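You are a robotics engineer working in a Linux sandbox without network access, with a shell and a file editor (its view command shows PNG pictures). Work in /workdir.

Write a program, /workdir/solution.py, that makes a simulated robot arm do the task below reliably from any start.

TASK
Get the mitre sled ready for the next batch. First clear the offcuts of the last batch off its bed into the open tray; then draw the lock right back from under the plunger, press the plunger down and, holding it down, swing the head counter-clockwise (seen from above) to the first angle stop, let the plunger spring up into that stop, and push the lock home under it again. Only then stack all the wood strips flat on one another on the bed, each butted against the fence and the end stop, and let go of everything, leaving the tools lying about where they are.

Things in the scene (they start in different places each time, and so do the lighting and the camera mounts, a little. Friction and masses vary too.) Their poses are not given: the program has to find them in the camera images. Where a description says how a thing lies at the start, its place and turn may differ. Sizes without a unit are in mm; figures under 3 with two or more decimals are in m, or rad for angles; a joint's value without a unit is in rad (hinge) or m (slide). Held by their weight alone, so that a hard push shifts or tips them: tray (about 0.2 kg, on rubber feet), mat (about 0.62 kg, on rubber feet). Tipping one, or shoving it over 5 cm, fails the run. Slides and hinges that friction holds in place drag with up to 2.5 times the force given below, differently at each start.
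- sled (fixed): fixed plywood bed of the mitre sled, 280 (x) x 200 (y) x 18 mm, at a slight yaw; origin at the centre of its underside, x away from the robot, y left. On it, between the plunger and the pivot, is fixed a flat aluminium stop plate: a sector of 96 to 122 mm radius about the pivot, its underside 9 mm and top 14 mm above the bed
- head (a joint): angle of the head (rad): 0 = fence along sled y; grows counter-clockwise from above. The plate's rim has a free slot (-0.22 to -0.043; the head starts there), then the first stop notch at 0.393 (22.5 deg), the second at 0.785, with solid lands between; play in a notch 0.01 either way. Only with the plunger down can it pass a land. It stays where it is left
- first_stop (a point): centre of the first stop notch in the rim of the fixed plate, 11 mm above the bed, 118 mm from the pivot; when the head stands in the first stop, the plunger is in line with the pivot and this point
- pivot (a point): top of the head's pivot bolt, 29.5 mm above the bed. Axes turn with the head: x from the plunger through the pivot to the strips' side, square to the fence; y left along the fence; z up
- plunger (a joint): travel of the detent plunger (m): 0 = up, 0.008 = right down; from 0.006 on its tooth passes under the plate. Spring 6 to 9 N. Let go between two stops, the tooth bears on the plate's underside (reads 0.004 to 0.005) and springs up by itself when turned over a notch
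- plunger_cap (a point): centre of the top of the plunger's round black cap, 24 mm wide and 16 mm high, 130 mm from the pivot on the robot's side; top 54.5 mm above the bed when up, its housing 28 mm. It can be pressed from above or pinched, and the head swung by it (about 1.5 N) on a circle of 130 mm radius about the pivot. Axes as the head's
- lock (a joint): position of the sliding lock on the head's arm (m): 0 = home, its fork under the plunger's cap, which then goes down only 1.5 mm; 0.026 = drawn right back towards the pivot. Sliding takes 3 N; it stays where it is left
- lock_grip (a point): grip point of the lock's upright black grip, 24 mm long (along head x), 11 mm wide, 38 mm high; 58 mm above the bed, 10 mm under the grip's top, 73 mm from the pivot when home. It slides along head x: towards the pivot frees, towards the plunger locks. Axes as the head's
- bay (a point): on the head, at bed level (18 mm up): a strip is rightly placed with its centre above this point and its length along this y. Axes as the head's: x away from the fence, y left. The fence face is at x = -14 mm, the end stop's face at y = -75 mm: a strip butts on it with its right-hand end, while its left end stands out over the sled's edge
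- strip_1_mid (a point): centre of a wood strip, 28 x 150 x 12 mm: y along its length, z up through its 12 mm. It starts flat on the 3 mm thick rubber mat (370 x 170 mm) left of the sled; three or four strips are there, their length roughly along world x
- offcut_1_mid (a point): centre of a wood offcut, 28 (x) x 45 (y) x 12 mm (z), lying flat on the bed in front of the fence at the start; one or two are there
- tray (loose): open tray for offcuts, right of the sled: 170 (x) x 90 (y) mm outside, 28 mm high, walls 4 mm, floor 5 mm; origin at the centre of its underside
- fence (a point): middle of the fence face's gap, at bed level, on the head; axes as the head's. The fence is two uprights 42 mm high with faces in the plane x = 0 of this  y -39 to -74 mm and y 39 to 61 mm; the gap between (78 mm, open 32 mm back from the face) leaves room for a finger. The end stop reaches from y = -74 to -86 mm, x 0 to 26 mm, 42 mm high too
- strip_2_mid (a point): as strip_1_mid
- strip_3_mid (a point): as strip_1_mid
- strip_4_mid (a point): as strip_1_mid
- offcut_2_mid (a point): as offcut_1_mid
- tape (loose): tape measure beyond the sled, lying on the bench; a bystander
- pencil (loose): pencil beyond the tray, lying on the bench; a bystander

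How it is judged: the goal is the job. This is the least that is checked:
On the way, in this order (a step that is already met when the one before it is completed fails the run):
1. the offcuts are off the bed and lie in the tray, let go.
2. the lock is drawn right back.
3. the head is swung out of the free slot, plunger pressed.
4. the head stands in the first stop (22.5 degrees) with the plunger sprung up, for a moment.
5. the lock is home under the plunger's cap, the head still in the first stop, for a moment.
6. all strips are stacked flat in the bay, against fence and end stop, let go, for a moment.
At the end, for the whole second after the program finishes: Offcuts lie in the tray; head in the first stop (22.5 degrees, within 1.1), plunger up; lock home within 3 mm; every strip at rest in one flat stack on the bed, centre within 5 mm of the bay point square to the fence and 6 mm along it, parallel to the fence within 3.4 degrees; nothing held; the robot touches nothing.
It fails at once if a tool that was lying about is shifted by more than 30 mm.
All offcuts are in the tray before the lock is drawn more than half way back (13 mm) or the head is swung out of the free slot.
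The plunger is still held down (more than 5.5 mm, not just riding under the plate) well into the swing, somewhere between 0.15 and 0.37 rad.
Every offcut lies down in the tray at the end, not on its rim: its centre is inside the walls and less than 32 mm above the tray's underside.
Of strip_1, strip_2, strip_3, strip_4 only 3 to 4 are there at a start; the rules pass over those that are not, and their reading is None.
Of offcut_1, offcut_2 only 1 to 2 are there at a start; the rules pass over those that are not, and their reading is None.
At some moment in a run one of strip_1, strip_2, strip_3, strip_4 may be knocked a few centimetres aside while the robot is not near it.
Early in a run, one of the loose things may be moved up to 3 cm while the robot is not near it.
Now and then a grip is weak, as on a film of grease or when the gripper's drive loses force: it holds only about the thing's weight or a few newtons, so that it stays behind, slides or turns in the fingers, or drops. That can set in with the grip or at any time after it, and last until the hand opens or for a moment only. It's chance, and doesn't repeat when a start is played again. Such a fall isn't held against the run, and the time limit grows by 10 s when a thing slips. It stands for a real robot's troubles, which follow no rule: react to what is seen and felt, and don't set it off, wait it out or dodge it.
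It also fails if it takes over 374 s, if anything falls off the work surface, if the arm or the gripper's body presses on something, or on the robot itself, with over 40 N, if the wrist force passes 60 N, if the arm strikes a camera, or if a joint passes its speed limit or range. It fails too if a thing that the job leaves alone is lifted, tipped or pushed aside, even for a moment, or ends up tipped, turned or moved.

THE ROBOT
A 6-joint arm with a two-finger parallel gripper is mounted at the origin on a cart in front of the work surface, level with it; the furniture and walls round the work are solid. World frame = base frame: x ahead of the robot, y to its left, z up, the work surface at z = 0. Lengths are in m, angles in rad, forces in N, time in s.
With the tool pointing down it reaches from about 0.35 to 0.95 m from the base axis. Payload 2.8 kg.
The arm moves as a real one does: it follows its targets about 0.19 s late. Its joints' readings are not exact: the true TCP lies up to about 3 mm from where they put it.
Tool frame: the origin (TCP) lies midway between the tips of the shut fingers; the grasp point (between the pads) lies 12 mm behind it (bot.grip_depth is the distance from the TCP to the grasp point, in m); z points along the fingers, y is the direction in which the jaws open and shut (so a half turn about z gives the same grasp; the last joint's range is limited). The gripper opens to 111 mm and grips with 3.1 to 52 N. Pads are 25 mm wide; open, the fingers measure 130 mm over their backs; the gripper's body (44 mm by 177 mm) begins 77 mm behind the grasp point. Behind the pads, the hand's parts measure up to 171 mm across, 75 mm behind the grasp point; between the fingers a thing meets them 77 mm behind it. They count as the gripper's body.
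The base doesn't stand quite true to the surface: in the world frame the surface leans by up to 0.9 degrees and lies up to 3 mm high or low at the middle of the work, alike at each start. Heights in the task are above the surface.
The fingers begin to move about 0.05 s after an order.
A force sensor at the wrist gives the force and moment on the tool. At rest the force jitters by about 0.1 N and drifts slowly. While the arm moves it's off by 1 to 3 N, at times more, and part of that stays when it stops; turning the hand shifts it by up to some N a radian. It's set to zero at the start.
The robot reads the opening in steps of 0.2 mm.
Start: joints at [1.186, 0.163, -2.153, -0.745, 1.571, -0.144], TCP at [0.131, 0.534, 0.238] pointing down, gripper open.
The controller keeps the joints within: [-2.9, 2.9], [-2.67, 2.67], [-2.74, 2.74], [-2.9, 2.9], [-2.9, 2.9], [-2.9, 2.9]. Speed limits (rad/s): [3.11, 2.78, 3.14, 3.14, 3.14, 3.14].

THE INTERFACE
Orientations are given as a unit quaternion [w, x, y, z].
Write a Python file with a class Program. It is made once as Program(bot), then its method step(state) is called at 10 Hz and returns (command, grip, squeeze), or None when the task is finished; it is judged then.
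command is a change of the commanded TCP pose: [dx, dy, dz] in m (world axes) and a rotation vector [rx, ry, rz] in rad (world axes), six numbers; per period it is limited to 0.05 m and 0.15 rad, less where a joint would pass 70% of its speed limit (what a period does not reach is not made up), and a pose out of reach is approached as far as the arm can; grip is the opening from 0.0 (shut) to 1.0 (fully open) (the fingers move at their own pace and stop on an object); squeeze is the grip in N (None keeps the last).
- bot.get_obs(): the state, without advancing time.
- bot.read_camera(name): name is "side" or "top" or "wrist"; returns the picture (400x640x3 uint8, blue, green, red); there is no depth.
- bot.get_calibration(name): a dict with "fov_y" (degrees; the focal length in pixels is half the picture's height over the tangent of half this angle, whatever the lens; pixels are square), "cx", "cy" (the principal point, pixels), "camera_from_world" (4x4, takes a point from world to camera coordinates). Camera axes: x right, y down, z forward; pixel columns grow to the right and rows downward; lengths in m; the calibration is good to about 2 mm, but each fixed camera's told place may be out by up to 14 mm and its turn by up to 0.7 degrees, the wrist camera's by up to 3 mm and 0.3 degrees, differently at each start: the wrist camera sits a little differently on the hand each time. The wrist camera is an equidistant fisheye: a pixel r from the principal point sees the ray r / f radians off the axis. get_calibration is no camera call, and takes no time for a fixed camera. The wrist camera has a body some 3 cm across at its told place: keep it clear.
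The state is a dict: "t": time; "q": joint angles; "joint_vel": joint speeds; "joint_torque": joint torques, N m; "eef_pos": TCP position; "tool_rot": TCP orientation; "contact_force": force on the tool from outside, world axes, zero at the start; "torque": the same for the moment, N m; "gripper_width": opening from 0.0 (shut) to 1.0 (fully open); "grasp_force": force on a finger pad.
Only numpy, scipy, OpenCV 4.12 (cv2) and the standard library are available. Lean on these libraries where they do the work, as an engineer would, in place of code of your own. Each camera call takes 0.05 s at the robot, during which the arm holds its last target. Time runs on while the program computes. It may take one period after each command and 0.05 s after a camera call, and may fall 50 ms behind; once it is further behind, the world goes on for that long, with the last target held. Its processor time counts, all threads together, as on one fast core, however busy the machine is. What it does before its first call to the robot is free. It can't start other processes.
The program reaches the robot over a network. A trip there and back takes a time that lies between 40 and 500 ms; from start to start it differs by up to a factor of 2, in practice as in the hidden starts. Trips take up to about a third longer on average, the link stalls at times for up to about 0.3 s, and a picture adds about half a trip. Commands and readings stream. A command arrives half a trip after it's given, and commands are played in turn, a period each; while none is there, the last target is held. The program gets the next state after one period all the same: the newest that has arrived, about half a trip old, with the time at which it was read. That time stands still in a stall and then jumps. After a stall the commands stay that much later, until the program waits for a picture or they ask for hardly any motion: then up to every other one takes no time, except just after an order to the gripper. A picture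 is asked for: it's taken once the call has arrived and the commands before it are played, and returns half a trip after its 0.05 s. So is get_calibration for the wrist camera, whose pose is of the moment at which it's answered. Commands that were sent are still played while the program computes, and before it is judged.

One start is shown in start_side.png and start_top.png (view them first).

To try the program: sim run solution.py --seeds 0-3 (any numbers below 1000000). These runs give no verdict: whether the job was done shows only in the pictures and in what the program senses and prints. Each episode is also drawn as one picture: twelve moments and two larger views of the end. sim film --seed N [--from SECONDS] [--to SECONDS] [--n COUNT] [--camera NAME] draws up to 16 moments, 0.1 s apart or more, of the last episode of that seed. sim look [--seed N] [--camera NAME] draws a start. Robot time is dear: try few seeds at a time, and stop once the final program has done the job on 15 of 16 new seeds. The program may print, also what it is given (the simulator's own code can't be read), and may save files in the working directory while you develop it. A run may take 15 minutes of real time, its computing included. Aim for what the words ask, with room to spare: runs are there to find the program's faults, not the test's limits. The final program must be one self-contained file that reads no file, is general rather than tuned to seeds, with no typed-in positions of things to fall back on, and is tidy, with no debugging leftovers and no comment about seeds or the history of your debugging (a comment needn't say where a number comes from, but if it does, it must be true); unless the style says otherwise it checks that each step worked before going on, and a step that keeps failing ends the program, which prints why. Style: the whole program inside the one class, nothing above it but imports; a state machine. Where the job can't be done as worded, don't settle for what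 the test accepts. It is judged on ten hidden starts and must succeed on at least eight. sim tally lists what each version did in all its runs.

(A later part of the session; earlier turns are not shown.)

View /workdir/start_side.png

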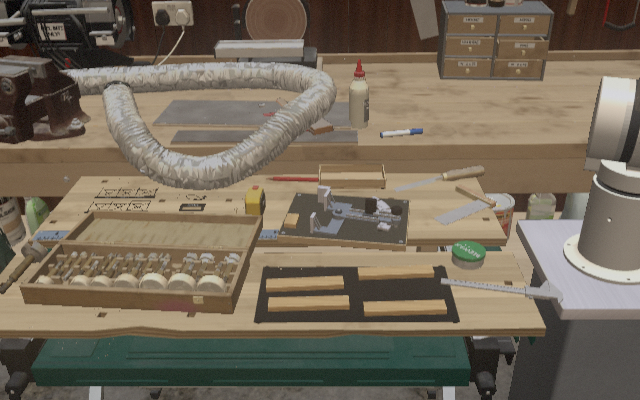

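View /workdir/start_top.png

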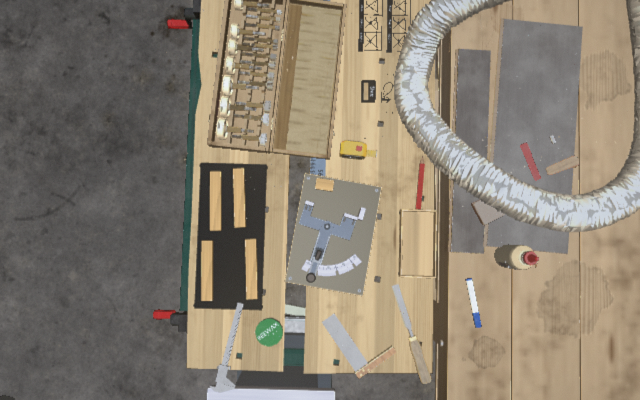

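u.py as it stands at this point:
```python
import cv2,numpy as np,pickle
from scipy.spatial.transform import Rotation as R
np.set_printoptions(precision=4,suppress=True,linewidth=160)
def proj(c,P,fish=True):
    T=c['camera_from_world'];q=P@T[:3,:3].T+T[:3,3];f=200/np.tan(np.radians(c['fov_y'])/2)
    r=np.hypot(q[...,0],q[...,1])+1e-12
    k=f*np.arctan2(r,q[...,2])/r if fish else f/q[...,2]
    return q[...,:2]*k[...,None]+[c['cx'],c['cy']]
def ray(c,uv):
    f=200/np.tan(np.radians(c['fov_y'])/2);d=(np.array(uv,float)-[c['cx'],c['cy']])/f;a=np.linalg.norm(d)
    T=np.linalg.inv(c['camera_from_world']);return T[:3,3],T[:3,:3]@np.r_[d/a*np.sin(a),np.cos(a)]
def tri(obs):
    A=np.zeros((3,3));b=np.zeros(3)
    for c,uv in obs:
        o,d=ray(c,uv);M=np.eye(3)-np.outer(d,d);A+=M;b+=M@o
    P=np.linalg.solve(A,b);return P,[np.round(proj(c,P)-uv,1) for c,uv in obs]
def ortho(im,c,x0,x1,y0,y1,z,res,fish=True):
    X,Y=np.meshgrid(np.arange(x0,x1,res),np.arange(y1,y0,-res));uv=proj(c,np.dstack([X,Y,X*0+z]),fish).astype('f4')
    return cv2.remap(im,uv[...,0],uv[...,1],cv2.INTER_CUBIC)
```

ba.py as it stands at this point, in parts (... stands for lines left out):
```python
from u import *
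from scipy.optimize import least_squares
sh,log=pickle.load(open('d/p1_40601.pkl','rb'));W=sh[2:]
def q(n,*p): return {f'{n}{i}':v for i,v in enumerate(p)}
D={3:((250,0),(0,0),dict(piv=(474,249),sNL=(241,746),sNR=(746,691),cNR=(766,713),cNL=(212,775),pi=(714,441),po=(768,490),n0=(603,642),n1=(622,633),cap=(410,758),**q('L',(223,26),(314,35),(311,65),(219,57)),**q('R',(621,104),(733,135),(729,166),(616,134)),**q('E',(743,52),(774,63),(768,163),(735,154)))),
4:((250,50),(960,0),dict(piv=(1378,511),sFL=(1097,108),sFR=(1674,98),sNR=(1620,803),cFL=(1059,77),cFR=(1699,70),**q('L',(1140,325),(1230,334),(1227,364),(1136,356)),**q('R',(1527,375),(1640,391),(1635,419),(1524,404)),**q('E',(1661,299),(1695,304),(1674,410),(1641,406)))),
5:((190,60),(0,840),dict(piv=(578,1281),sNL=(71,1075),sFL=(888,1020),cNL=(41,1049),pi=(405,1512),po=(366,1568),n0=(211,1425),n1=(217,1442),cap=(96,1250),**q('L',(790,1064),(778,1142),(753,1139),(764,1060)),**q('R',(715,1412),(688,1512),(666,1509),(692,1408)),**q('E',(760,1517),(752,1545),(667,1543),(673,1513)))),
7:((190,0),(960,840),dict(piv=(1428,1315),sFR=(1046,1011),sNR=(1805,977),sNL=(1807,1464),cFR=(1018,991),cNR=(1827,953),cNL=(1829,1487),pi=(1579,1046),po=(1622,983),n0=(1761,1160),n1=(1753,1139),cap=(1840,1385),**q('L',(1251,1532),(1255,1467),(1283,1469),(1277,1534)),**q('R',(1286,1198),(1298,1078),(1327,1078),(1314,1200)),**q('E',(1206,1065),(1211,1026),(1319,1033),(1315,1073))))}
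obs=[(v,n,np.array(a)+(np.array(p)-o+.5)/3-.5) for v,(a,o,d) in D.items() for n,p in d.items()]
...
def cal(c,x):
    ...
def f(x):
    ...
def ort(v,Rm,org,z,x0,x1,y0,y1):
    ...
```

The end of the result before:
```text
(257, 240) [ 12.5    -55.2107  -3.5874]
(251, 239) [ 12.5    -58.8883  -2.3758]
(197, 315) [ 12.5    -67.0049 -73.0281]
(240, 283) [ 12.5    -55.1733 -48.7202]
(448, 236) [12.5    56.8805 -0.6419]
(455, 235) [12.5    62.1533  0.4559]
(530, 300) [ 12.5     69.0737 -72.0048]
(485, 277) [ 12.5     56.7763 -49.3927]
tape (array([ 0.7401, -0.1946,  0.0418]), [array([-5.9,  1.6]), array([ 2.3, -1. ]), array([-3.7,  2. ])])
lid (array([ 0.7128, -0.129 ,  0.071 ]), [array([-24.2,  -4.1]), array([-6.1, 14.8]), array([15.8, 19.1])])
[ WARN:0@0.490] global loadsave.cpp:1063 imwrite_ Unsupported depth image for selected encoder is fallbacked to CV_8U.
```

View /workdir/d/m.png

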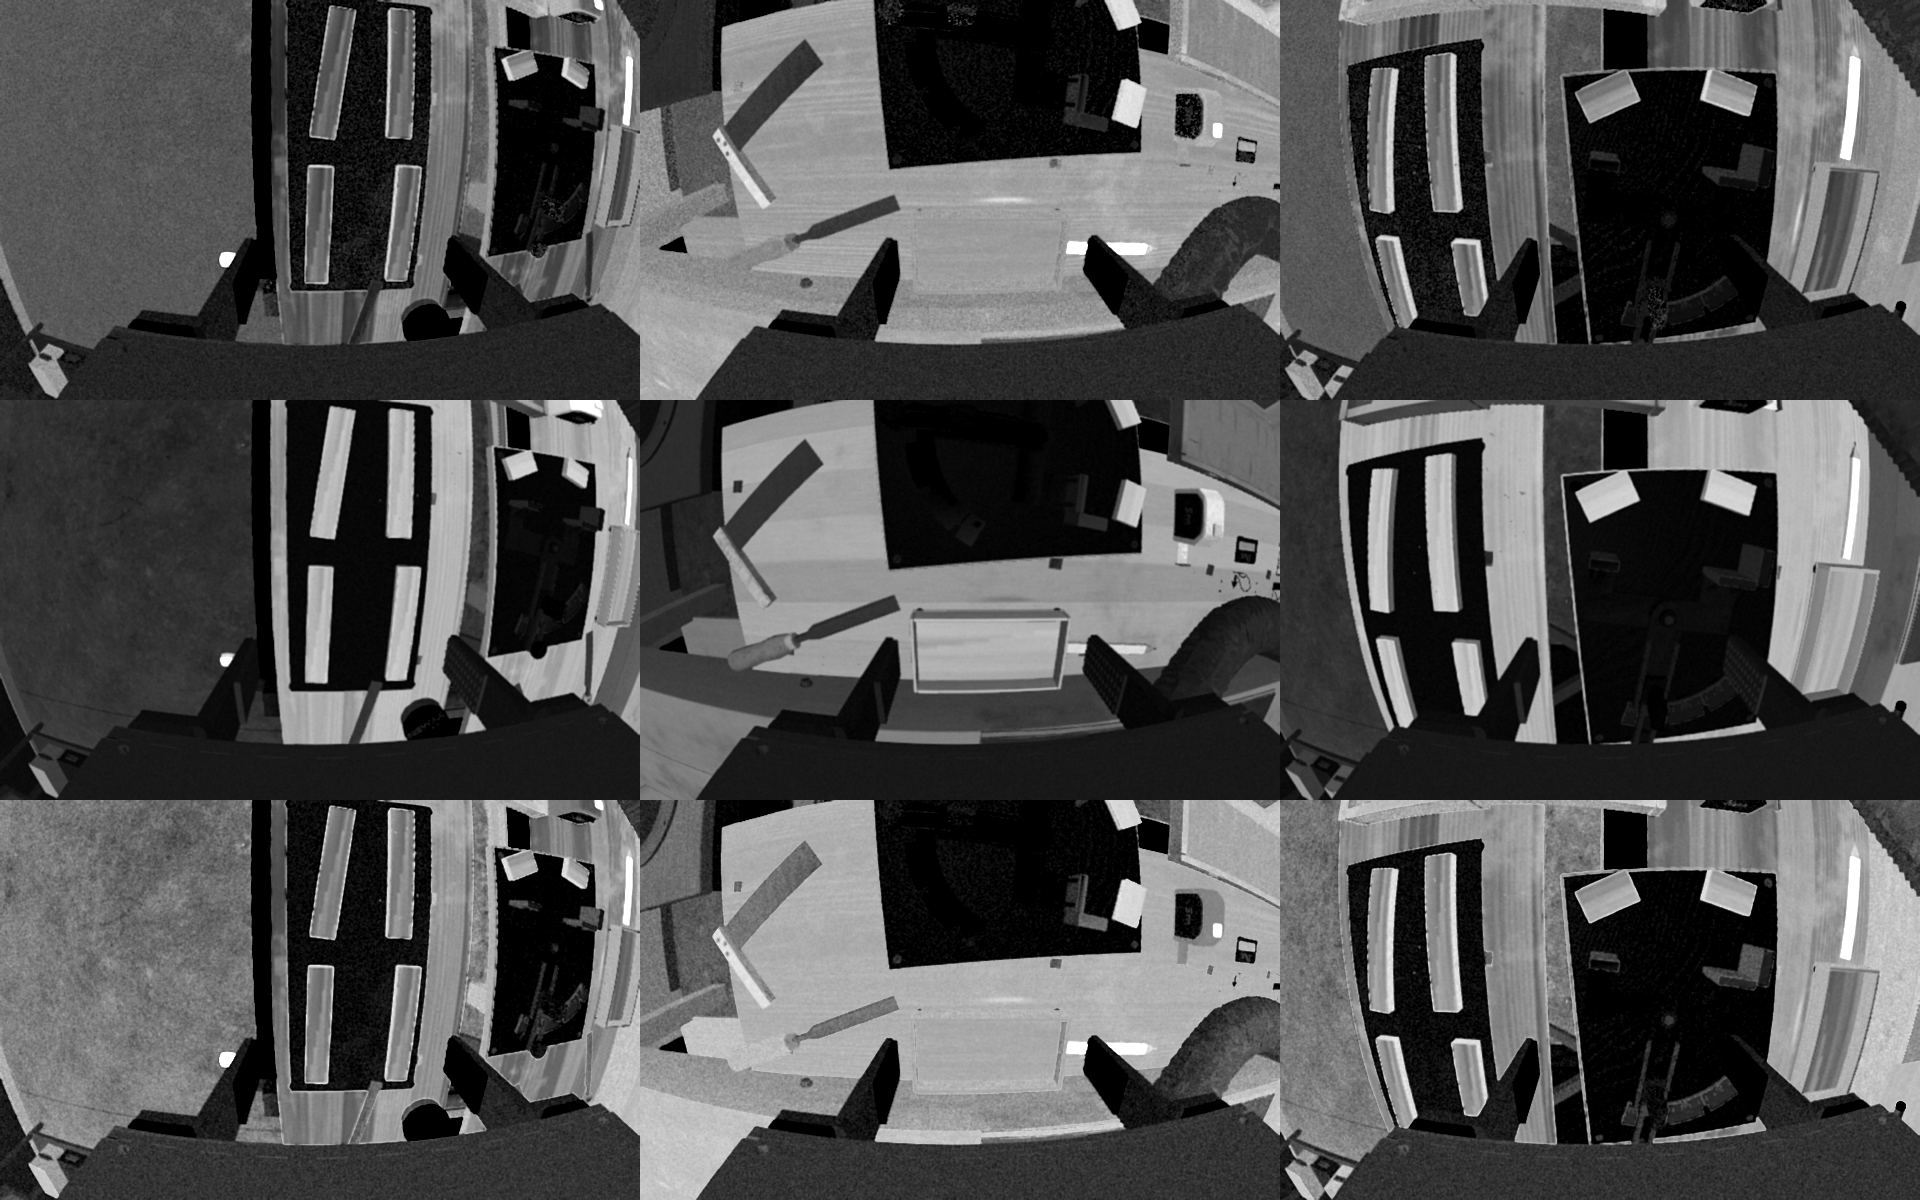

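```bash
cd /workdir; mkdir -p src; cat > src/4_vision.py <<'E'
    # ------------------------------------------------------------------ geometry

    @staticmethod
    def frame(x=0.0, y=0.0, z=0.0, yaw=0.0, pitch=0.0, roll=0.0):
        pose = np.eye(4)
        pose[:3, :3] = Rotation.from_euler("ZYX", [yaw, pitch, roll]).as_matrix()
        pose[:3, 3] = x, y, z
        return pose

    @staticmethod
    def coords(pose, base=np.eye(4)):
        """x, y, z, yaw, pitch and roll of a frame, as seen from base."""
        pose = np.linalg.solve(base, pose)
        return np.r_[pose[:3, 3], Rotation.from_matrix(pose[:3, :3]).as_euler("ZYX")]

    @staticmethod
    def apply(pose, points):
        return np.asarray(points) @ pose[:3, :3].T + pose[:3, 3]

    @staticmethod
    def corners(x0, x1, y0, y1, z):
        return np.array([(x0, y0, z), (x1, y0, z), (x1, y1, z), (x0, y1, z)])

    def outline(self, x0, x1, y0, y1, z, step=0.003):
        """Edge samples of a rectangle, counter-clockwise: rows of point, tangent, side number."""
        corners = self.corners(x0, x1, y0, y1, z)
        rows = []
        for side, (a, b) in enumerate(zip(corners, np.roll(corners, -1, 0))):
            length = np.linalg.norm(b - a)
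            along = (b - a) / length
            for s in np.linspace(0.0025, length - 0.0025, max(2, int(length / step))):
                rows.append(np.r_[a + s * along, along, side])
        return np.array(rows)

    @staticmethod
    def extent(size, margin=0.0):
        x, y = size[0] / 2 + margin, size[1] / 2 + margin
        return -x, x, -y, y

    @staticmethod
    def grid(x0, x1, y0, y1, z, step):
        x, y = np.meshgrid(np.arange(x0, x1 + step / 2, step), np.arange(y0, y1 + step / 2, step))
        return np.dstack([x, y, np.full_like(x, z)])

    def plate_arc(self, radius, start, end):
        """Edge samples along a rim of the stop plate between two head angles, in the sled's frame."""
        a = np.linspace(start, end, int(abs(end - start) * radius / 0.003))
        turn, zero = np.sign(end - start), np.zeros_like(a)
        return np.c_[self.PIVOT[0] - radius * np.cos(a), self.PIVOT[1] - radius * np.sin(a),
                     zero + self.PLATE_TOP, turn * np.sin(a), -turn * np.cos(a), zero, zero]

    def head_at(self, angle, sled=None):
        return (self.sled if sled is None else sled) @ self.frame(*self.PIVOT, 0, angle)

    def facing(self, pose, yaw):
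        """The frame or its half turn about z, whichever points nearer to the given world yaw."""
        return pose if np.cos(self.coords(pose)[3] - yaw) >= 0 else pose @ self.frame(yaw=np.pi)

    def level(self, pose, z):
        """The frame made parallel to the bed and put at height z above it."""
        x, y, _, yaw = self.coords(pose, self.sled)[:4]
        return self.sled @ self.frame(x, y, z, yaw)

    # ------------------------------------------------------------------ pictures

    def top_view(self):
        lens = self.bot.get_calibration("top")
        image = self.bot.read_camera("top").astype(np.float32)
        return SimpleNamespace(image=image, lens=lens, hand=None)

    def wrist_view(self):
        """Take a wrist picture; the arm must be at rest."""
        image = self.bot.read_camera("wrist")
        self.state = self.bot.get_obs()
        view = SimpleNamespace(image=cv2.GaussianBlur(image.astype(np.float32), (0, 0), 0.6),
                               lens=self.lens, hand=self.hand(), clear=np.ones(image.shape[:2], np.float32))
        view.clear[self.PALM_ROW:] = 0
        half = self.gap() / 2
        for side in (-1, 1):
            tip = self.corners(-0.014, 0.014, side * (half - 0.001), side * (half + 0.007), -0.002)
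            root = self.corners(-0.014, 0.014, side * (half - 0.001), side * (half + 0.015), 0.085)
            slide = self.corners(-0.02, 0.02, side * half, side * (half + 0.055), 0.074)
            self.hide(view, np.r_[tip, root], view.hand)
            self.hide(view, slide, view.hand)
        return view

    def hide(self, view, points, pose):
        """Mark what lies behind a convex body as not seen."""
        hull = cv2.convexHull(np.round(self.project(view, self.apply(pose, points))).astype(np.int32))
        cv2.fillConvexPoly(view.clear, hull, 0)

    def project(self, view, points, mount=None):
        focal = view.image.shape[0] / 2 / np.tan(np.radians(view.lens["fov_y"]) / 2)
        if view.hand is None:
            p = self.apply(view.lens["camera_from_world"], points)
            scale = 1 / p[..., 2]
        else:
            p = self.apply((self.mount if mount is None else mount) @ np.linalg.inv(view.hand), points)
            off_axis = np.hypot(p[..., 0], p[..., 1]) + 1e-12
            scale = np.arctan2(off_axis, p[..., 2]) / off_axis
        return focal * scale[..., None] * p[..., :2] + (view.lens["cx"], view.lens["cy"])

    @staticmethod
    def sample(image, pixels):
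        return cv2.remap(image, pixels.astype(np.float32), None, cv2.INTER_LINEAR)

    def colours(self, view, pose, points):
        """The picture's colours at a 2-D array of points given in a frame."""
        return self.sample(view.image, self.project(view, self.apply(pose, points)))

    def wood_share(self, view, pose, points):
        """The share of the visible points that have the colour of wood."""
        pixels = self.project(view, self.apply(pose, points))
        blue, green, red = cv2.split(self.sample(view.image, pixels))
        wood = (red - blue > 0.15 * red + 15) & (green > 0.55 * red) & (blue > 0.3 * red)
        seen = self.sample(view.clear, pixels) > 0.99
        return (wood & seen).sum() / max(seen.sum(), 1)

    # ------------------------------------------------------------------ fitting edge models

    def match_edges(self, view, pose, edges, reach, sign=0):
        """Walk outwards across each model edge, within reach pixels, to the first clear edge in the picture.

        sign is 1 for a thing brighter than its surroundings, -1 for a darker one and 0 for either.
        """
        pixels = self.project(view, self.apply(pose, edges[:, :3]))
        along = self.project(view, self.apply(pose, edges[:, :3] + 1e-4 * edges[:, 3:6])) - pixels
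        along /= np.linalg.norm(along, axis=1, keepdims=True)
        out = np.c_[-along[:, 1], along[:, 0]]
        steps = np.arange(-reach - 1, reach + 1.01, 0.5)
        walk = pixels[:, None] + steps[:, None] * out[:, None]
        profile = np.mean([self.sample(view.image, walk + k * along[:, None]) for k in (-1, 0, 1)], 0)
        fall = profile[:, :-2] - profile[:, 2:]
        slope = sign * fall.mean(2) if sign else np.sqrt((fall ** 2).mean(2))
        before, mid, after = slope[:, :-2], slope[:, 1:-1], slope[:, 2:]
        clear = self.sample(view.clear, walk) > 0.99
        peak = (mid >= before) & (mid > after) & clear[:, :-4] & clear[:, 4:]
        peak &= mid > np.maximum(self.EDGE_SLOPE, 0.22 * (mid * peak).max(1, keepdims=True))
        first = np.arange(len(edges)), peak.argmax(1)
        bend = np.minimum(before[first] - 2 * mid[first] + after[first], -1e-6)
        offset = steps[first[1] + 2] + 0.25 * (before[first] - after[first]) / bend
        seen = clear[:, np.abs(steps) <= 2].all(1)
        found = peak.any(1) & seen
        return SimpleNamespace(view=view, seen=seen, found=found, points=edges[found, :3], out=out[found],
                               pixels=(pixels + offset[:, None] * out)[found])

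    def misfit(self, match, pose, mount=None):
        return ((self.project(match.view, self.apply(pose, match.points), mount) - match.pixels) * match.out).sum(1)

    @staticmethod
    def solve(misfit, spread, start=None):
        """Robust least squares for corrections of the expected spread; those of no spread stay zero."""
        spread = np.asarray(spread, float)
        start = np.zeros(len(spread)) if start is None else start / np.maximum(spread, 1e-12)
        fit = least_squares(lambda x: np.r_[misfit(x * spread), 0.3 * x], start,
                            loss="soft_l1", f_scale=0.3, max_nfev=15, ftol=1e-4)
        return fit.x * spread

    # ------------------------------------------------------------------ seeing the sled

    def match_board(self, view, plane, span, size, bright=()):
        """Find a dark board on the wooden bench, within span of the plane's origin; bright marks help."""
        res = 0.002
        points = self.grid(*self.extent(size, 0.016), 0, res)
        template = np.empty(points.shape, np.float32)
        template[:] = 0.5, 0.75, 0.9
        template[(np.abs(points[..., :2]) < np.divide(size, 2)).all(2)] = 0.3
        for mark in bright:
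            template[np.linalg.norm(points[..., :2] - mark[:2], axis=2) < 0.012] = 0.95
        area = self.grid(-span, span, -span, span, 0, res)
        results = []
        for yaw in np.arange(-0.36, 0.37, 0.03):
            turned = plane @ self.frame(yaw=yaw)
            scores = cv2.matchTemplate(self.colours(view, turned, area), template, cv2.TM_CCOEFF_NORMED)
            _, score, _, (col, row) = cv2.minMaxLoc(scores)
            results.append((score, turned @ self.frame(*(area[row, col] - points[0, 0]))))
        score, pose = max(results, key=lambda result: result[0])
        return pose if score > 0.35 else None

    def match_sled(self, view, plane, span):
        return self.match_board(view, plane, span, self.BED, self.plate_arc(0.109, -0.25, 0.87))

    def match_parts(self, view, sled, angle, reach):
        """Edge matches of the bed, of the stop plate and, last, of the uprights on the head."""
        bed = self.outline(*self.extent(self.BED, -0.0015), 0, 0.006)
        plate = np.r_[self.plate_arc(0.122, 0.0, 0.34), self.plate_arc(0.122, 0.45, 0.73),
                      self.plate_arc(0.122, 0.84, 0.95), self.plate_arc(0.096, 0.95, -0.3)]
        beside_arm = np.abs(self.apply(np.linalg.inv(self.head_at(angle, np.eye(4))), plate[:, :3])[:, 1]) > 0.028
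        uprights = np.concatenate([self.outline(*box, self.FENCE_TOP, 0.002) for box in self.UPRIGHTS])
        return [self.match_edges(view, sled, bed, reach, -1),
                self.match_edges(view, sled, plate[beside_arm], reach, 1),
                self.match_edges(view, self.head_at(angle, sled), uprights, reach, 1)]

    def fit_parts(self, matches, sled, angle, free_mount=False):
        """The sled's frame, the head's angle and the camera's mount that best explain the matches."""
        def unpack(x):
            return sled @ self.frame(*x[:6]), angle + x[6], self.frame(*x[7:]) @ self.mount

        def misfit(x):
            bed, turn, mount = unpack(x)
            poses = bed, bed, self.head_at(turn, bed)
            return np.concatenate([self.misfit(match, pose, mount)
                                   for parts in matches for match, pose in zip(parts, poses)])

        spread = [0.005] * 3 + [0.02, 0.003, 0.003, 0.02] + ([0.0005] * 3 + [0.001] * 3 if free_mount else [])
        return unpack(self.solve(misfit, spread))

    def fit_sled(self, view, sled):
        """The sled's frame and the head's angle in one picture, starting from a rough frame."""
        tops = np.concatenate([self.grid(*box, self.FENCE_TOP, 0.002).reshape(1, -1, 3) for box in self.UPRIGHTS], 1)
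        angle = max(np.arange(-0.3, 0.9, 0.01),
                    key=lambda a: self.colours(view, self.head_at(a, sled), tops)[..., 0].mean())
        for reach in (6, 3, 2):
            matches = self.match_parts(view, sled, angle, reach)
            sled, angle, _ = self.fit_parts([matches], sled, angle)
        if min(match.found.mean() for match in matches) < 0.25:
            return None, None
        return sled, angle

    def lock_travel(self, view, head):
        """How far the lock is drawn back, from where its dark slide begins on the bright arm."""
        line = self.grid(self.SLIDE_END - 0.008, self.SLIDE_END + self.LOCK_STROKE + 0.008,
                         -0.007, 0.007, self.SLIDE_HEIGHT, 0.00025)
        rise = np.gradient(self.colours(view, head, line).mean((0, 2)))
        return line[0, rise.argmax(), 0] - self.SLIDE_END

    # ------------------------------------------------------------------ seeing the wood

    def find_rectangles(self, view, plane, span, size, yaws, count):
        """The frames in a plane, within span of its origin, where a rectangle's four sides all lie on edges."""
        res = 0.0015
        area = self.grid(-span, span, -span, span, 0, res)
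        pixels = self.project(view, self.apply(plane, area))
        image = self.sample(view.image, pixels)
        hidden = cv2.erode(self.sample(view.clear, pixels), None) < 0.99
        gx, gy = (cv2.Sobel(image, cv2.CV_32F, dx, 1 - dx, scale=1 / 8) for dx in (1, 0))
        tensor = np.dstack([(gx * gx).mean(2), (gx * gy).mean(2), (gy * gy).mean(2), hidden]).astype(np.float32)
        tensor[hidden, :3] = 0
        n = len(area)
        a, b = (round(s / 2 / res) for s in size)
        found = []
        for yaw in yaws:
            turn = cv2.getRotationMatrix2D((span / res, span / res), np.degrees(yaw), 1)
            xx, xy, yy, unseen = cv2.split(cv2.warpAffine(tensor, turn, (n, n)))
            c, s = float(np.cos(yaw)), float(np.sin(yaw))
            along = np.sqrt(np.abs(c * c * xx + 2 * c * s * xy + s * s * yy))
            across = np.sqrt(np.abs(s * s * xx - 2 * c * s * xy + c * c * yy))
            ends, flanks = (cv2.blur(cv2.dilate(np.clip((p - 2 * q) / 10, 0, 1) + 0.4 * unseen, None), box)
                            for p, q, box in ((along, across, (1, 2 * b - 3)), (across, along, (2 * a - 3, 1))))
            sides = np.array([ends[b:-b, :-2 * a], ends[b:-b, 2 * a:], flanks[:-2 * b, a:-a], flanks[2 * b:, a:-a]])
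            score = (sides.mean(0) + sides.min(0)) / 2
            for _ in range(count):
                _, best, _, (col, row) = cv2.minMaxLoc(score)
                if best < 0.4:
                    break
                found.append((best, yaw, area[row + b, col + a]))
                cv2.circle(score, (col, row), b, 0, -1)
        poses = []
        for _, yaw, place in sorted(found, key=lambda item: -item[0]):
            pose = plane @ self.frame(yaw=yaw) @ self.frame(*place)
            if all(np.linalg.norm(pose[:3, 3] - other[:3, 3]) > size[1] / 2 for other in poses):
                poses.append(pose)
            if len(poses) == count:
                break
        return poses

    def fit_rectangle(self, views, pose, size, spread, reaches=(5, 3, 2), sign=0):
        """Refine the frame of a rectangular face. Also gives the share of its visible outline that is found."""
        edges = self.outline(*self.extent(size), 0)
        x = np.zeros(6)
        for reach in reaches:
            matches = [self.match_edges(view, pose @ self.frame(*x), edges, reach, sign) for view in views]

            def misfit(x):
                moved = pose @ self.frame(*x)
                return np.concatenate([self.misfit(match, moved) for match in matches])

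            x = self.solve(misfit, spread, x)
        pose = pose @ self.frame(*x)
        shares = []
        for view in views:
            match = self.match_edges(view, pose, edges, 1.5, sign)
            sides = [match.seen & (edges[:, 6] == side) for side in range(4)]
            found = [match.found[side].mean() for side in sides if side.sum() > 3]
            shares.append(np.mean(found) if len(found) > 2 else 0.0)
        return pose, min(shares)

    def fit_piece(self, views, pose, size, spread, reaches=(5, 3, 2)):
        """The top face of a piece of wood near the given frame, or None if there is none."""
        pose, support = self.fit_rectangle(views, pose, size, spread, reaches)
        face = self.grid(*self.extent(size, -0.003), 0, 0.002)
        if support < 0.7 or min(self.wood_share(view, pose, face) for view in views) < 0.9:
            return None
        return SimpleNamespace(pose=pose, size=size, support=support, height=self.coords(pose, self.sled)[2])

    def find_pieces(self, view, centre, span, size, heights):
        """The pieces of wood of one size round a frame, their top faces near one of the heights above the bed."""
        spread = self.LYING if size == self.OFFCUT else self.LOOSE
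        yaws = np.arange(0, np.pi, 0.006 / size[0])
        face = self.grid(*self.extent(size, -0.005), 0, 0.003)
        pieces = [self.fit_piece([view], pose, size, spread) for z in heights
                  for pose in self.find_rectangles(view, self.level(centre, z), span, size, yaws, 8)
                  if self.wood_share(view, pose, face) > 0.9]
        distinct = []
        for piece in sorted(filter(None, pieces), key=lambda piece: -piece.support):
            if all(np.linalg.norm(self.project(view, piece.pose[:3, 3]) - self.project(view, other.pose[:3, 3])) > 18
                   for other in distinct):
                distinct.append(piece)
        return distinct

    def find_tray(self, view):
        """The frame of the middle of the tray's rim, or None."""
        rim = np.subtract(self.TRAY, self.TRAY_WALL)
        plane = self.level(self.tray, self.TRAY_RIM)
        yaws = np.arange(-0.45, 0.45, 0.03) - self.coords(plane)[3]
        inside = np.subtract(self.TRAY, 2 * self.TRAY_WALL)
        fits = [self.fit_rectangle([view], pose, inside, self.LYING, (3, 2), -1)
                for pose in self.find_rectangles(view, plane, 0.2, rim, yaws, 3)]
        pose, support = max(fits, key=lambda fit: fit[1], default=(None, 0))
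        return pose if support > 0.7 else None
E
cat > src/1_head.py <<'E'
from collections import Counter
from types import SimpleNamespace

import cv2
import numpy as np
from scipy.optimize import least_squares
from scipy.spatial.transform import Rotation


class Program:
    """Gets the mitre sled ready: offcuts into the tray, head to the first stop, strips into the bay.

    A state machine. Each state is a generator that yields one command a period, checks its own
    result and returns the next state. Frames are 4x4 matrices with z up; lengths are in metres.
    The sled's frame lies in the middle of the bed's top, the head's on the bed under the pivot,
    a piece of wood's in the middle of its top face with x along its length. The hand's frame is
    the tool's, turned half round x; the wrist camera sits on its +x side.
    """

    # The sled
    BED = (0.280, 0.200)
    BED_HEIGHT = 0.018
    PIVOT = (0.015, 0.020)
    PLATE_TOP = 0.014
    FIRST_STOP = np.radians(22.5)

    # The head, in its own frame; a box is (x0, x1, y0, y1)
    UPRIGHTS = ((0.037, 0.045, 0.048, 0.070), (0.037, 0.045, -0.065, -0.030), (0.041, 0.071, -0.078, -0.066))
    FENCE_TOP = 0.042
    BAY = (0.059, 0.009)
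    CAP_X, CAP_TOP = -0.130, 0.0545
    PLUNGER_STROKE = 0.008
    LOCK_X, LOCK_HEIGHT, LOCK_WIDTH = -0.073, 0.058, 0.011
    LOCK_STROKE = 0.026
    SLIDE_END, SLIDE_HEIGHT = -0.055, 0.024

    # The loose things; heights are above the bed
    STRIP, OFFCUT, THICKNESS = (0.150, 0.028), (0.045, 0.028), 0.012
    MAT, MAT_TOP = (0.370, 0.170), 0.003 - BED_HEIGHT
    TRAY, TRAY_WALL = (0.170, 0.090), 0.004
    TRAY_RIM, TRAY_FLOOR = 0.028 - BED_HEIGHT, 0.005 - BED_HEIGHT

    # The robot
    PERIOD = 0.1
    FULL_GAP = 0.111
    MID_REACH = 0.65
    PALM_ROW = 335          # the gripper's body fills the wrist picture from this row down
    BITE = 0.009            # depth of the fingertips below the top of a gripped piece

    # Fitting: the least slope of an edge in grey levels a pixel, and spreads of x, y, z, yaw, pitch, roll
    EDGE_SLOPE = 6.0
    LYING = (0.005, 0.005, 0.0003, 0.05, 0, 0)
    LOOSE = (0.005, 0.005, 0.005, 0.05, 0.03, 0.005)

E
cat > off.py <<'E'
from u import *
import time
from types import SimpleNamespace as NS
exec(open('src/1_head.py').read()+open('src/4_vision.py').read())
def hand(s):
    T=np.eye(4);T[:3,:3]=R.from_quat(s.state['tool_rot'],scalar_first=True).as_matrix()*[1,-1,-1];T[:3,3]=s.state['eef_pos'];return T
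Program.hand=hand;Program.gap=lambda s:s.state['gripper_width']*.111
p=Program()
def mk(im,st):
    p.bot=NS(read_camera=lambda n:im,get_obs=lambda:st);return p.wrist_view()
def draw(im,v,pose,size,col=(0,0,255),k=1):
    for u in p.project(v,p.apply(pose,p.outline(*p.extent(size),0)[:,:3])): cv2.circle(im,tuple(np.round((u+.5)*k-.5).astype(int).tolist()),k//2,col,-1)
E
cat > t1.py <<'E'
from off import *
sh,log=pickle.load(open('d/p1_40601.pkl','rb'));W=sh[2:]
o=[]
for i in range(1,31):
    im=cv2.imread(f'pics/look_{i}.png');v=NS(image=im.astype('f4'),lens=sh[0][2],hand=None)
    t=time.process_time();s=p.match_sled(v,p.frame(.65,0,.018),.45)
    m=p.match_board(v,p.frame(s[0,3],s[1,3]+.25,.003),.3,p.MAT)
    print(i,p.coords(s)[[0,1,3]],p.coords(m)[[0,1,3]],round(time.process_time()-t,2));draw(im,v,s,p.BED);draw(im,v,m,p.MAT);o.append(im[130:340,160:480])
cv2.imwrite('d/m2.png',np.vstack([np.hstack(o[i:i+6]) for i in range(0,30,6)]))
p.lens=W[0][2];p.state=W[0][3];p.mount=m0=p.lens['camera_from_world']@p.hand()
V=[mk(w[1],w[3]) for w in W]
M=[]
for i in (2,5,7):
    t=time.process_time();s,a=p.fit_sled(V[i],p.match_sled(V[i],p.frame(.55,-.14,.018),.21));print(p.coords(s),a,time.process_time()-t);M.append(p.match_parts(V[i],s,a,2))
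for k in range(2):
    s,a,p.mount=p.fit_parts(M,s,a,True);print(p.coords(s),a,p.coords(p.mount@np.linalg.inv(m0)))
    M=[p.match_parts(V[i],s,a,2) for i in (2,5,7)]
    for ms in M: print([(round(m.found.mean(),2),np.median(r:=p.misfit(m,q)).round(2),r.std().round(2)) for m,q in zip(ms,(s,s,p.head_at(a,s)))])
p.sled=s;p.tray=s@p.frame(0,-.2)
o=[]
for i in (0,4,6,7):
    v=V[i];im=cv2.resize(W[i][1],None,fx=2,fy=2);t=time.process_time()
    L=p.find_pieces(v,s@p.frame(0,.26),.24,p.STRIP,[-.003])+p.find_pieces(v,s,.2,p.OFFCUT,[.012]);T=p.find_tray(v)
    print(i,time.process_time()-t,p.lock_travel(v,p.head_at(a)))
    for q in L: draw(im,v,q.pose,q.size,k=2);print('  ',q.size,p.coords(q.pose,s),q.support)
    if T is not None: draw(im,v,T,p.TRAY,k=2);print('  tray',p.coords(T,s))
    o.append(im[:,300:])
cv2.imwrite('d/m.png',np.vstack([np.hstack(o[:2]),np.hstack(o[2:])]))
E
OMP_NUM_THREADS=1 python3 t1.py | sed 's/np.float64//g'
```

View /workdir/d/m.png

View /workdir/d/m2.png

```text
1 [ 0.5896 -0.1199  0.03  ] [0.5602 0.1423 0.03  ] 1.88
2 [ 0.5604 -0.1463 -0.18  ] [0.5507 0.1244 0.03  ] 1.5
3 [ 0.5619 -0.1718  0.12  ] [0.5529 0.1212 0.    ] 1.58
4 [ 0.5491 -0.13   -0.18  ] [0.5175 0.14   0.03  ] 1.46
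5 [0.584 0.11  0.   ] [0.607 0.315 0.   ] 1.69
6 [ 0.5824 -0.1395 -0.15  ] [ 0.5621  0.1342 -0.03  ] 1.73
7 [ 0.5722 -0.1347 -0.21  ] [0.558  0.1558 0.03  ] 2.15
8 [ 0.5602 -0.1075  0.12  ] [0.5334 0.1347 0.03  ] 2.13
9 [ 0.5751 -0.1703  0.03  ] [ 0.553   0.1114 -0.03  ] 2.31
10 [ 0.5816 -0.1299 -0.18  ] [0.5479 0.1461 0.03  ] 1.69
11 [ 0.5388 -0.147  -0.15  ] [ 0.5245  0.1284 -0.03  ] 1.73
12 [ 0.5569 -0.1013 -0.03  ] [ 0.5536  0.1378 -0.03  ] 1.68
13 [ 0.5878 -0.1671 -0.3   ] [0.5597 0.1211 0.03  ] 1.44
14 [ 0.5525 -0.1458  0.18  ] [0.5228 0.1283 0.03  ] 1.9
15 [ 0.5625 -0.1154 -0.03  ] [0.5455 0.1256 0.    ] 1.96
16 [ 0.568  -0.1452 -0.12  ] [0.553  0.1198 0.    ] 2.23
17 [ 0.5621 -0.1164  0.09  ] [0.5573 0.1285 0.03  ] 2.16
18 [ 0.5469 -0.1258  0.09  ] [0.5439 0.1152 0.    ] 1.65
19 [ 0.5625 -0.1527  0.03  ] [0.5415 0.1303 0.    ] 1.71
20 [ 0.5625 -0.1093  0.12  ] [0.5454 0.1432 0.03  ] 1.77
21 [ 0.5468 -0.1093 -0.18  ] [ 0.5338  0.1421 -0.03  ] 1.95
22 [ 0.5427 -0.1146  0.06  ] [ 0.5313  0.1227 -0.03  ] 2.21
23 [ 0.5722 -0.1061 -0.21  ] [ 0.5613  0.1492 -0.03  ] 1.99
24 [ 0.5756 -0.1708 -0.15  ] [0.5606 0.1182 0.    ] 1.98
25 [ 0.5677 -0.0948 -0.18  ] [ 0.5584  0.1445 -0.03  ] 2.13
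26 [ 0.5684 -0.1559  0.15  ] [0.5394 0.1331 0.    ] 2.16
27 [ 0.5657 -0.0977  0.15  ] [ 0.5664  0.1433 -0.03  ] 2.22
28 [ 0.554 -0.135  0.21 ] [0.5419 0.1517 0.03  ] 2.17
29 [ 0.5444 -0.1437  0.12  ] [0.5294 0.1253 0.    ] 2.19
30 [ 0.5723 -0.1444  0.03  ] [ 0.5638  0.1229 -0.03  ] 2.15
[ 0.5379 -0.161   0.0155  0.0792  0.0153 -0.0046] -0.195089912527849 0.34086132399999514
[ 0.5424 -0.1619  0.0166  0.0789  0.0134 -0.0019] -0.1920812572169503 0.3164416440000011
[ 0.5406 -0.1562  0.0168  0.0801  0.0049 -0.0086] -0.1962690656561171 0.37313090099999613
[ 0.5427 -0.1591  0.0161  0.1132  0.0097 -0.0046] -0.19380203124669035 [ 0.0039  0.0005  0.0001  0.0319 -0.0121 -0.004 ]
[((0.9), (0.22), (0.32)), ((1.0), (-0.27), (0.44)), ((1.0), (0.28), (0.36))]
[((0.73), (0.03), (0.41)), ((0.83), (-0.11), (0.32)), ((1.0), (0.15), (0.52))]
[((0.9), (0.06), (0.45)), ((1.0), (-0.03), (0.45)), ((1.0), (0.21), (0.43))]
[ 0.5428 -0.1591  0.016   0.1158  0.0099 -0.0048] -0.19369577064256482 [ 0.0041  0.0004 -0.      0.0344 -0.0132 -0.004 ]
[((0.9), (0.19), (0.32)), ((1.0), (-0.3), (0.44)), ((1.0), (0.26), (0.36))]
[((0.73), (0.02), (0.42)), ((0.83), (-0.11), (0.32)), ((1.0), (0.17), (0.51))]
[((0.9), (0.04), (0.44)), ((1.0), (0.02), (0.48)), ((1.0), (0.2), (0.42))]
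0 0.682591807999998 0.008500000000000014
   (0.15, 0.028) [ 0.1154  0.2953  0.001   2.9117  0.0155 -0.0002] 1.0
   (0.15, 0.028) [-0.0648  0.325  -0.0008  3.0246  0.0006  0.0006] 1.0
   (0.15, 0.028) [ 0.1116  0.2178  0.0002  3.0478  0.0113 -0.0019] 1.0
   (0.15, 0.028) [-0.0721  0.2212 -0.0004  3.0324 -0.0044 -0.002 ] 1.0
   (0.045, 0.028) [0.1272 0.059  0.012  1.9157 0.     0.    ] 1.0
   (0.045, 0.028) [ 0.1269 -0.0474  0.0119  1.2469  0.      0.    ] 1.0
  tray [-0.0273 -0.1644  0.0131 -0.1293  0.      0.    ]
4 0.9371896699999951 -0.0012499999999999942
   (0.15, 0.028) [ 0.1064  0.296  -0.      2.9133  0.002   0.0109] 1.0
   (0.15, 0.028) [ 0.1023  0.2183 -0.0002  3.045   0.0059  0.0193] 1.0
   (0.15, 0.028) [ 0.1963  0.1812  0.0102  1.4273  0.113  -0.0755] 0.8350000000000001
   (0.045, 0.028) [ 0.1173 -0.045   0.0116  1.2463  0.      0.    ] 1.0
   (0.045, 0.028) [0.1175 0.0615 0.0118 1.924  0.     0.    ] 1.0
  tray [-0.0339 -0.2021  0.0094 -0.0893  0.      0.    ]
6 0.7990769689999979 -0.006249999999999999
   (0.15, 0.028) [ 0.0986  0.1169  0.0032  1.9252 -0.0026 -0.0016] 1.0
   (0.045, 0.028) [ 0.1126 -0.0407  0.0086  1.2454  0.      0.    ] 1.0
  tray [-0.0472 -0.196   0.0094 -0.0865  0.      0.    ]
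7 0.8906810049999976 -0.0007499999999999937
   (0.15, 0.028) [-0.0812  0.2253 -0.005   3.028   0.0208  0.0009] 1.0
   (0.15, 0.028) [ 0.103   0.2229 -0.0045  3.0508  0.0031  0.0002] 1.0
   (0.045, 0.028) [ 0.1185 -0.0434  0.0117  1.2482  0.      0.    ] 1.0
   (0.045, 0.028) [0.1187 0.0634 0.0119 1.9309 0.     0.    ] 1.0
```

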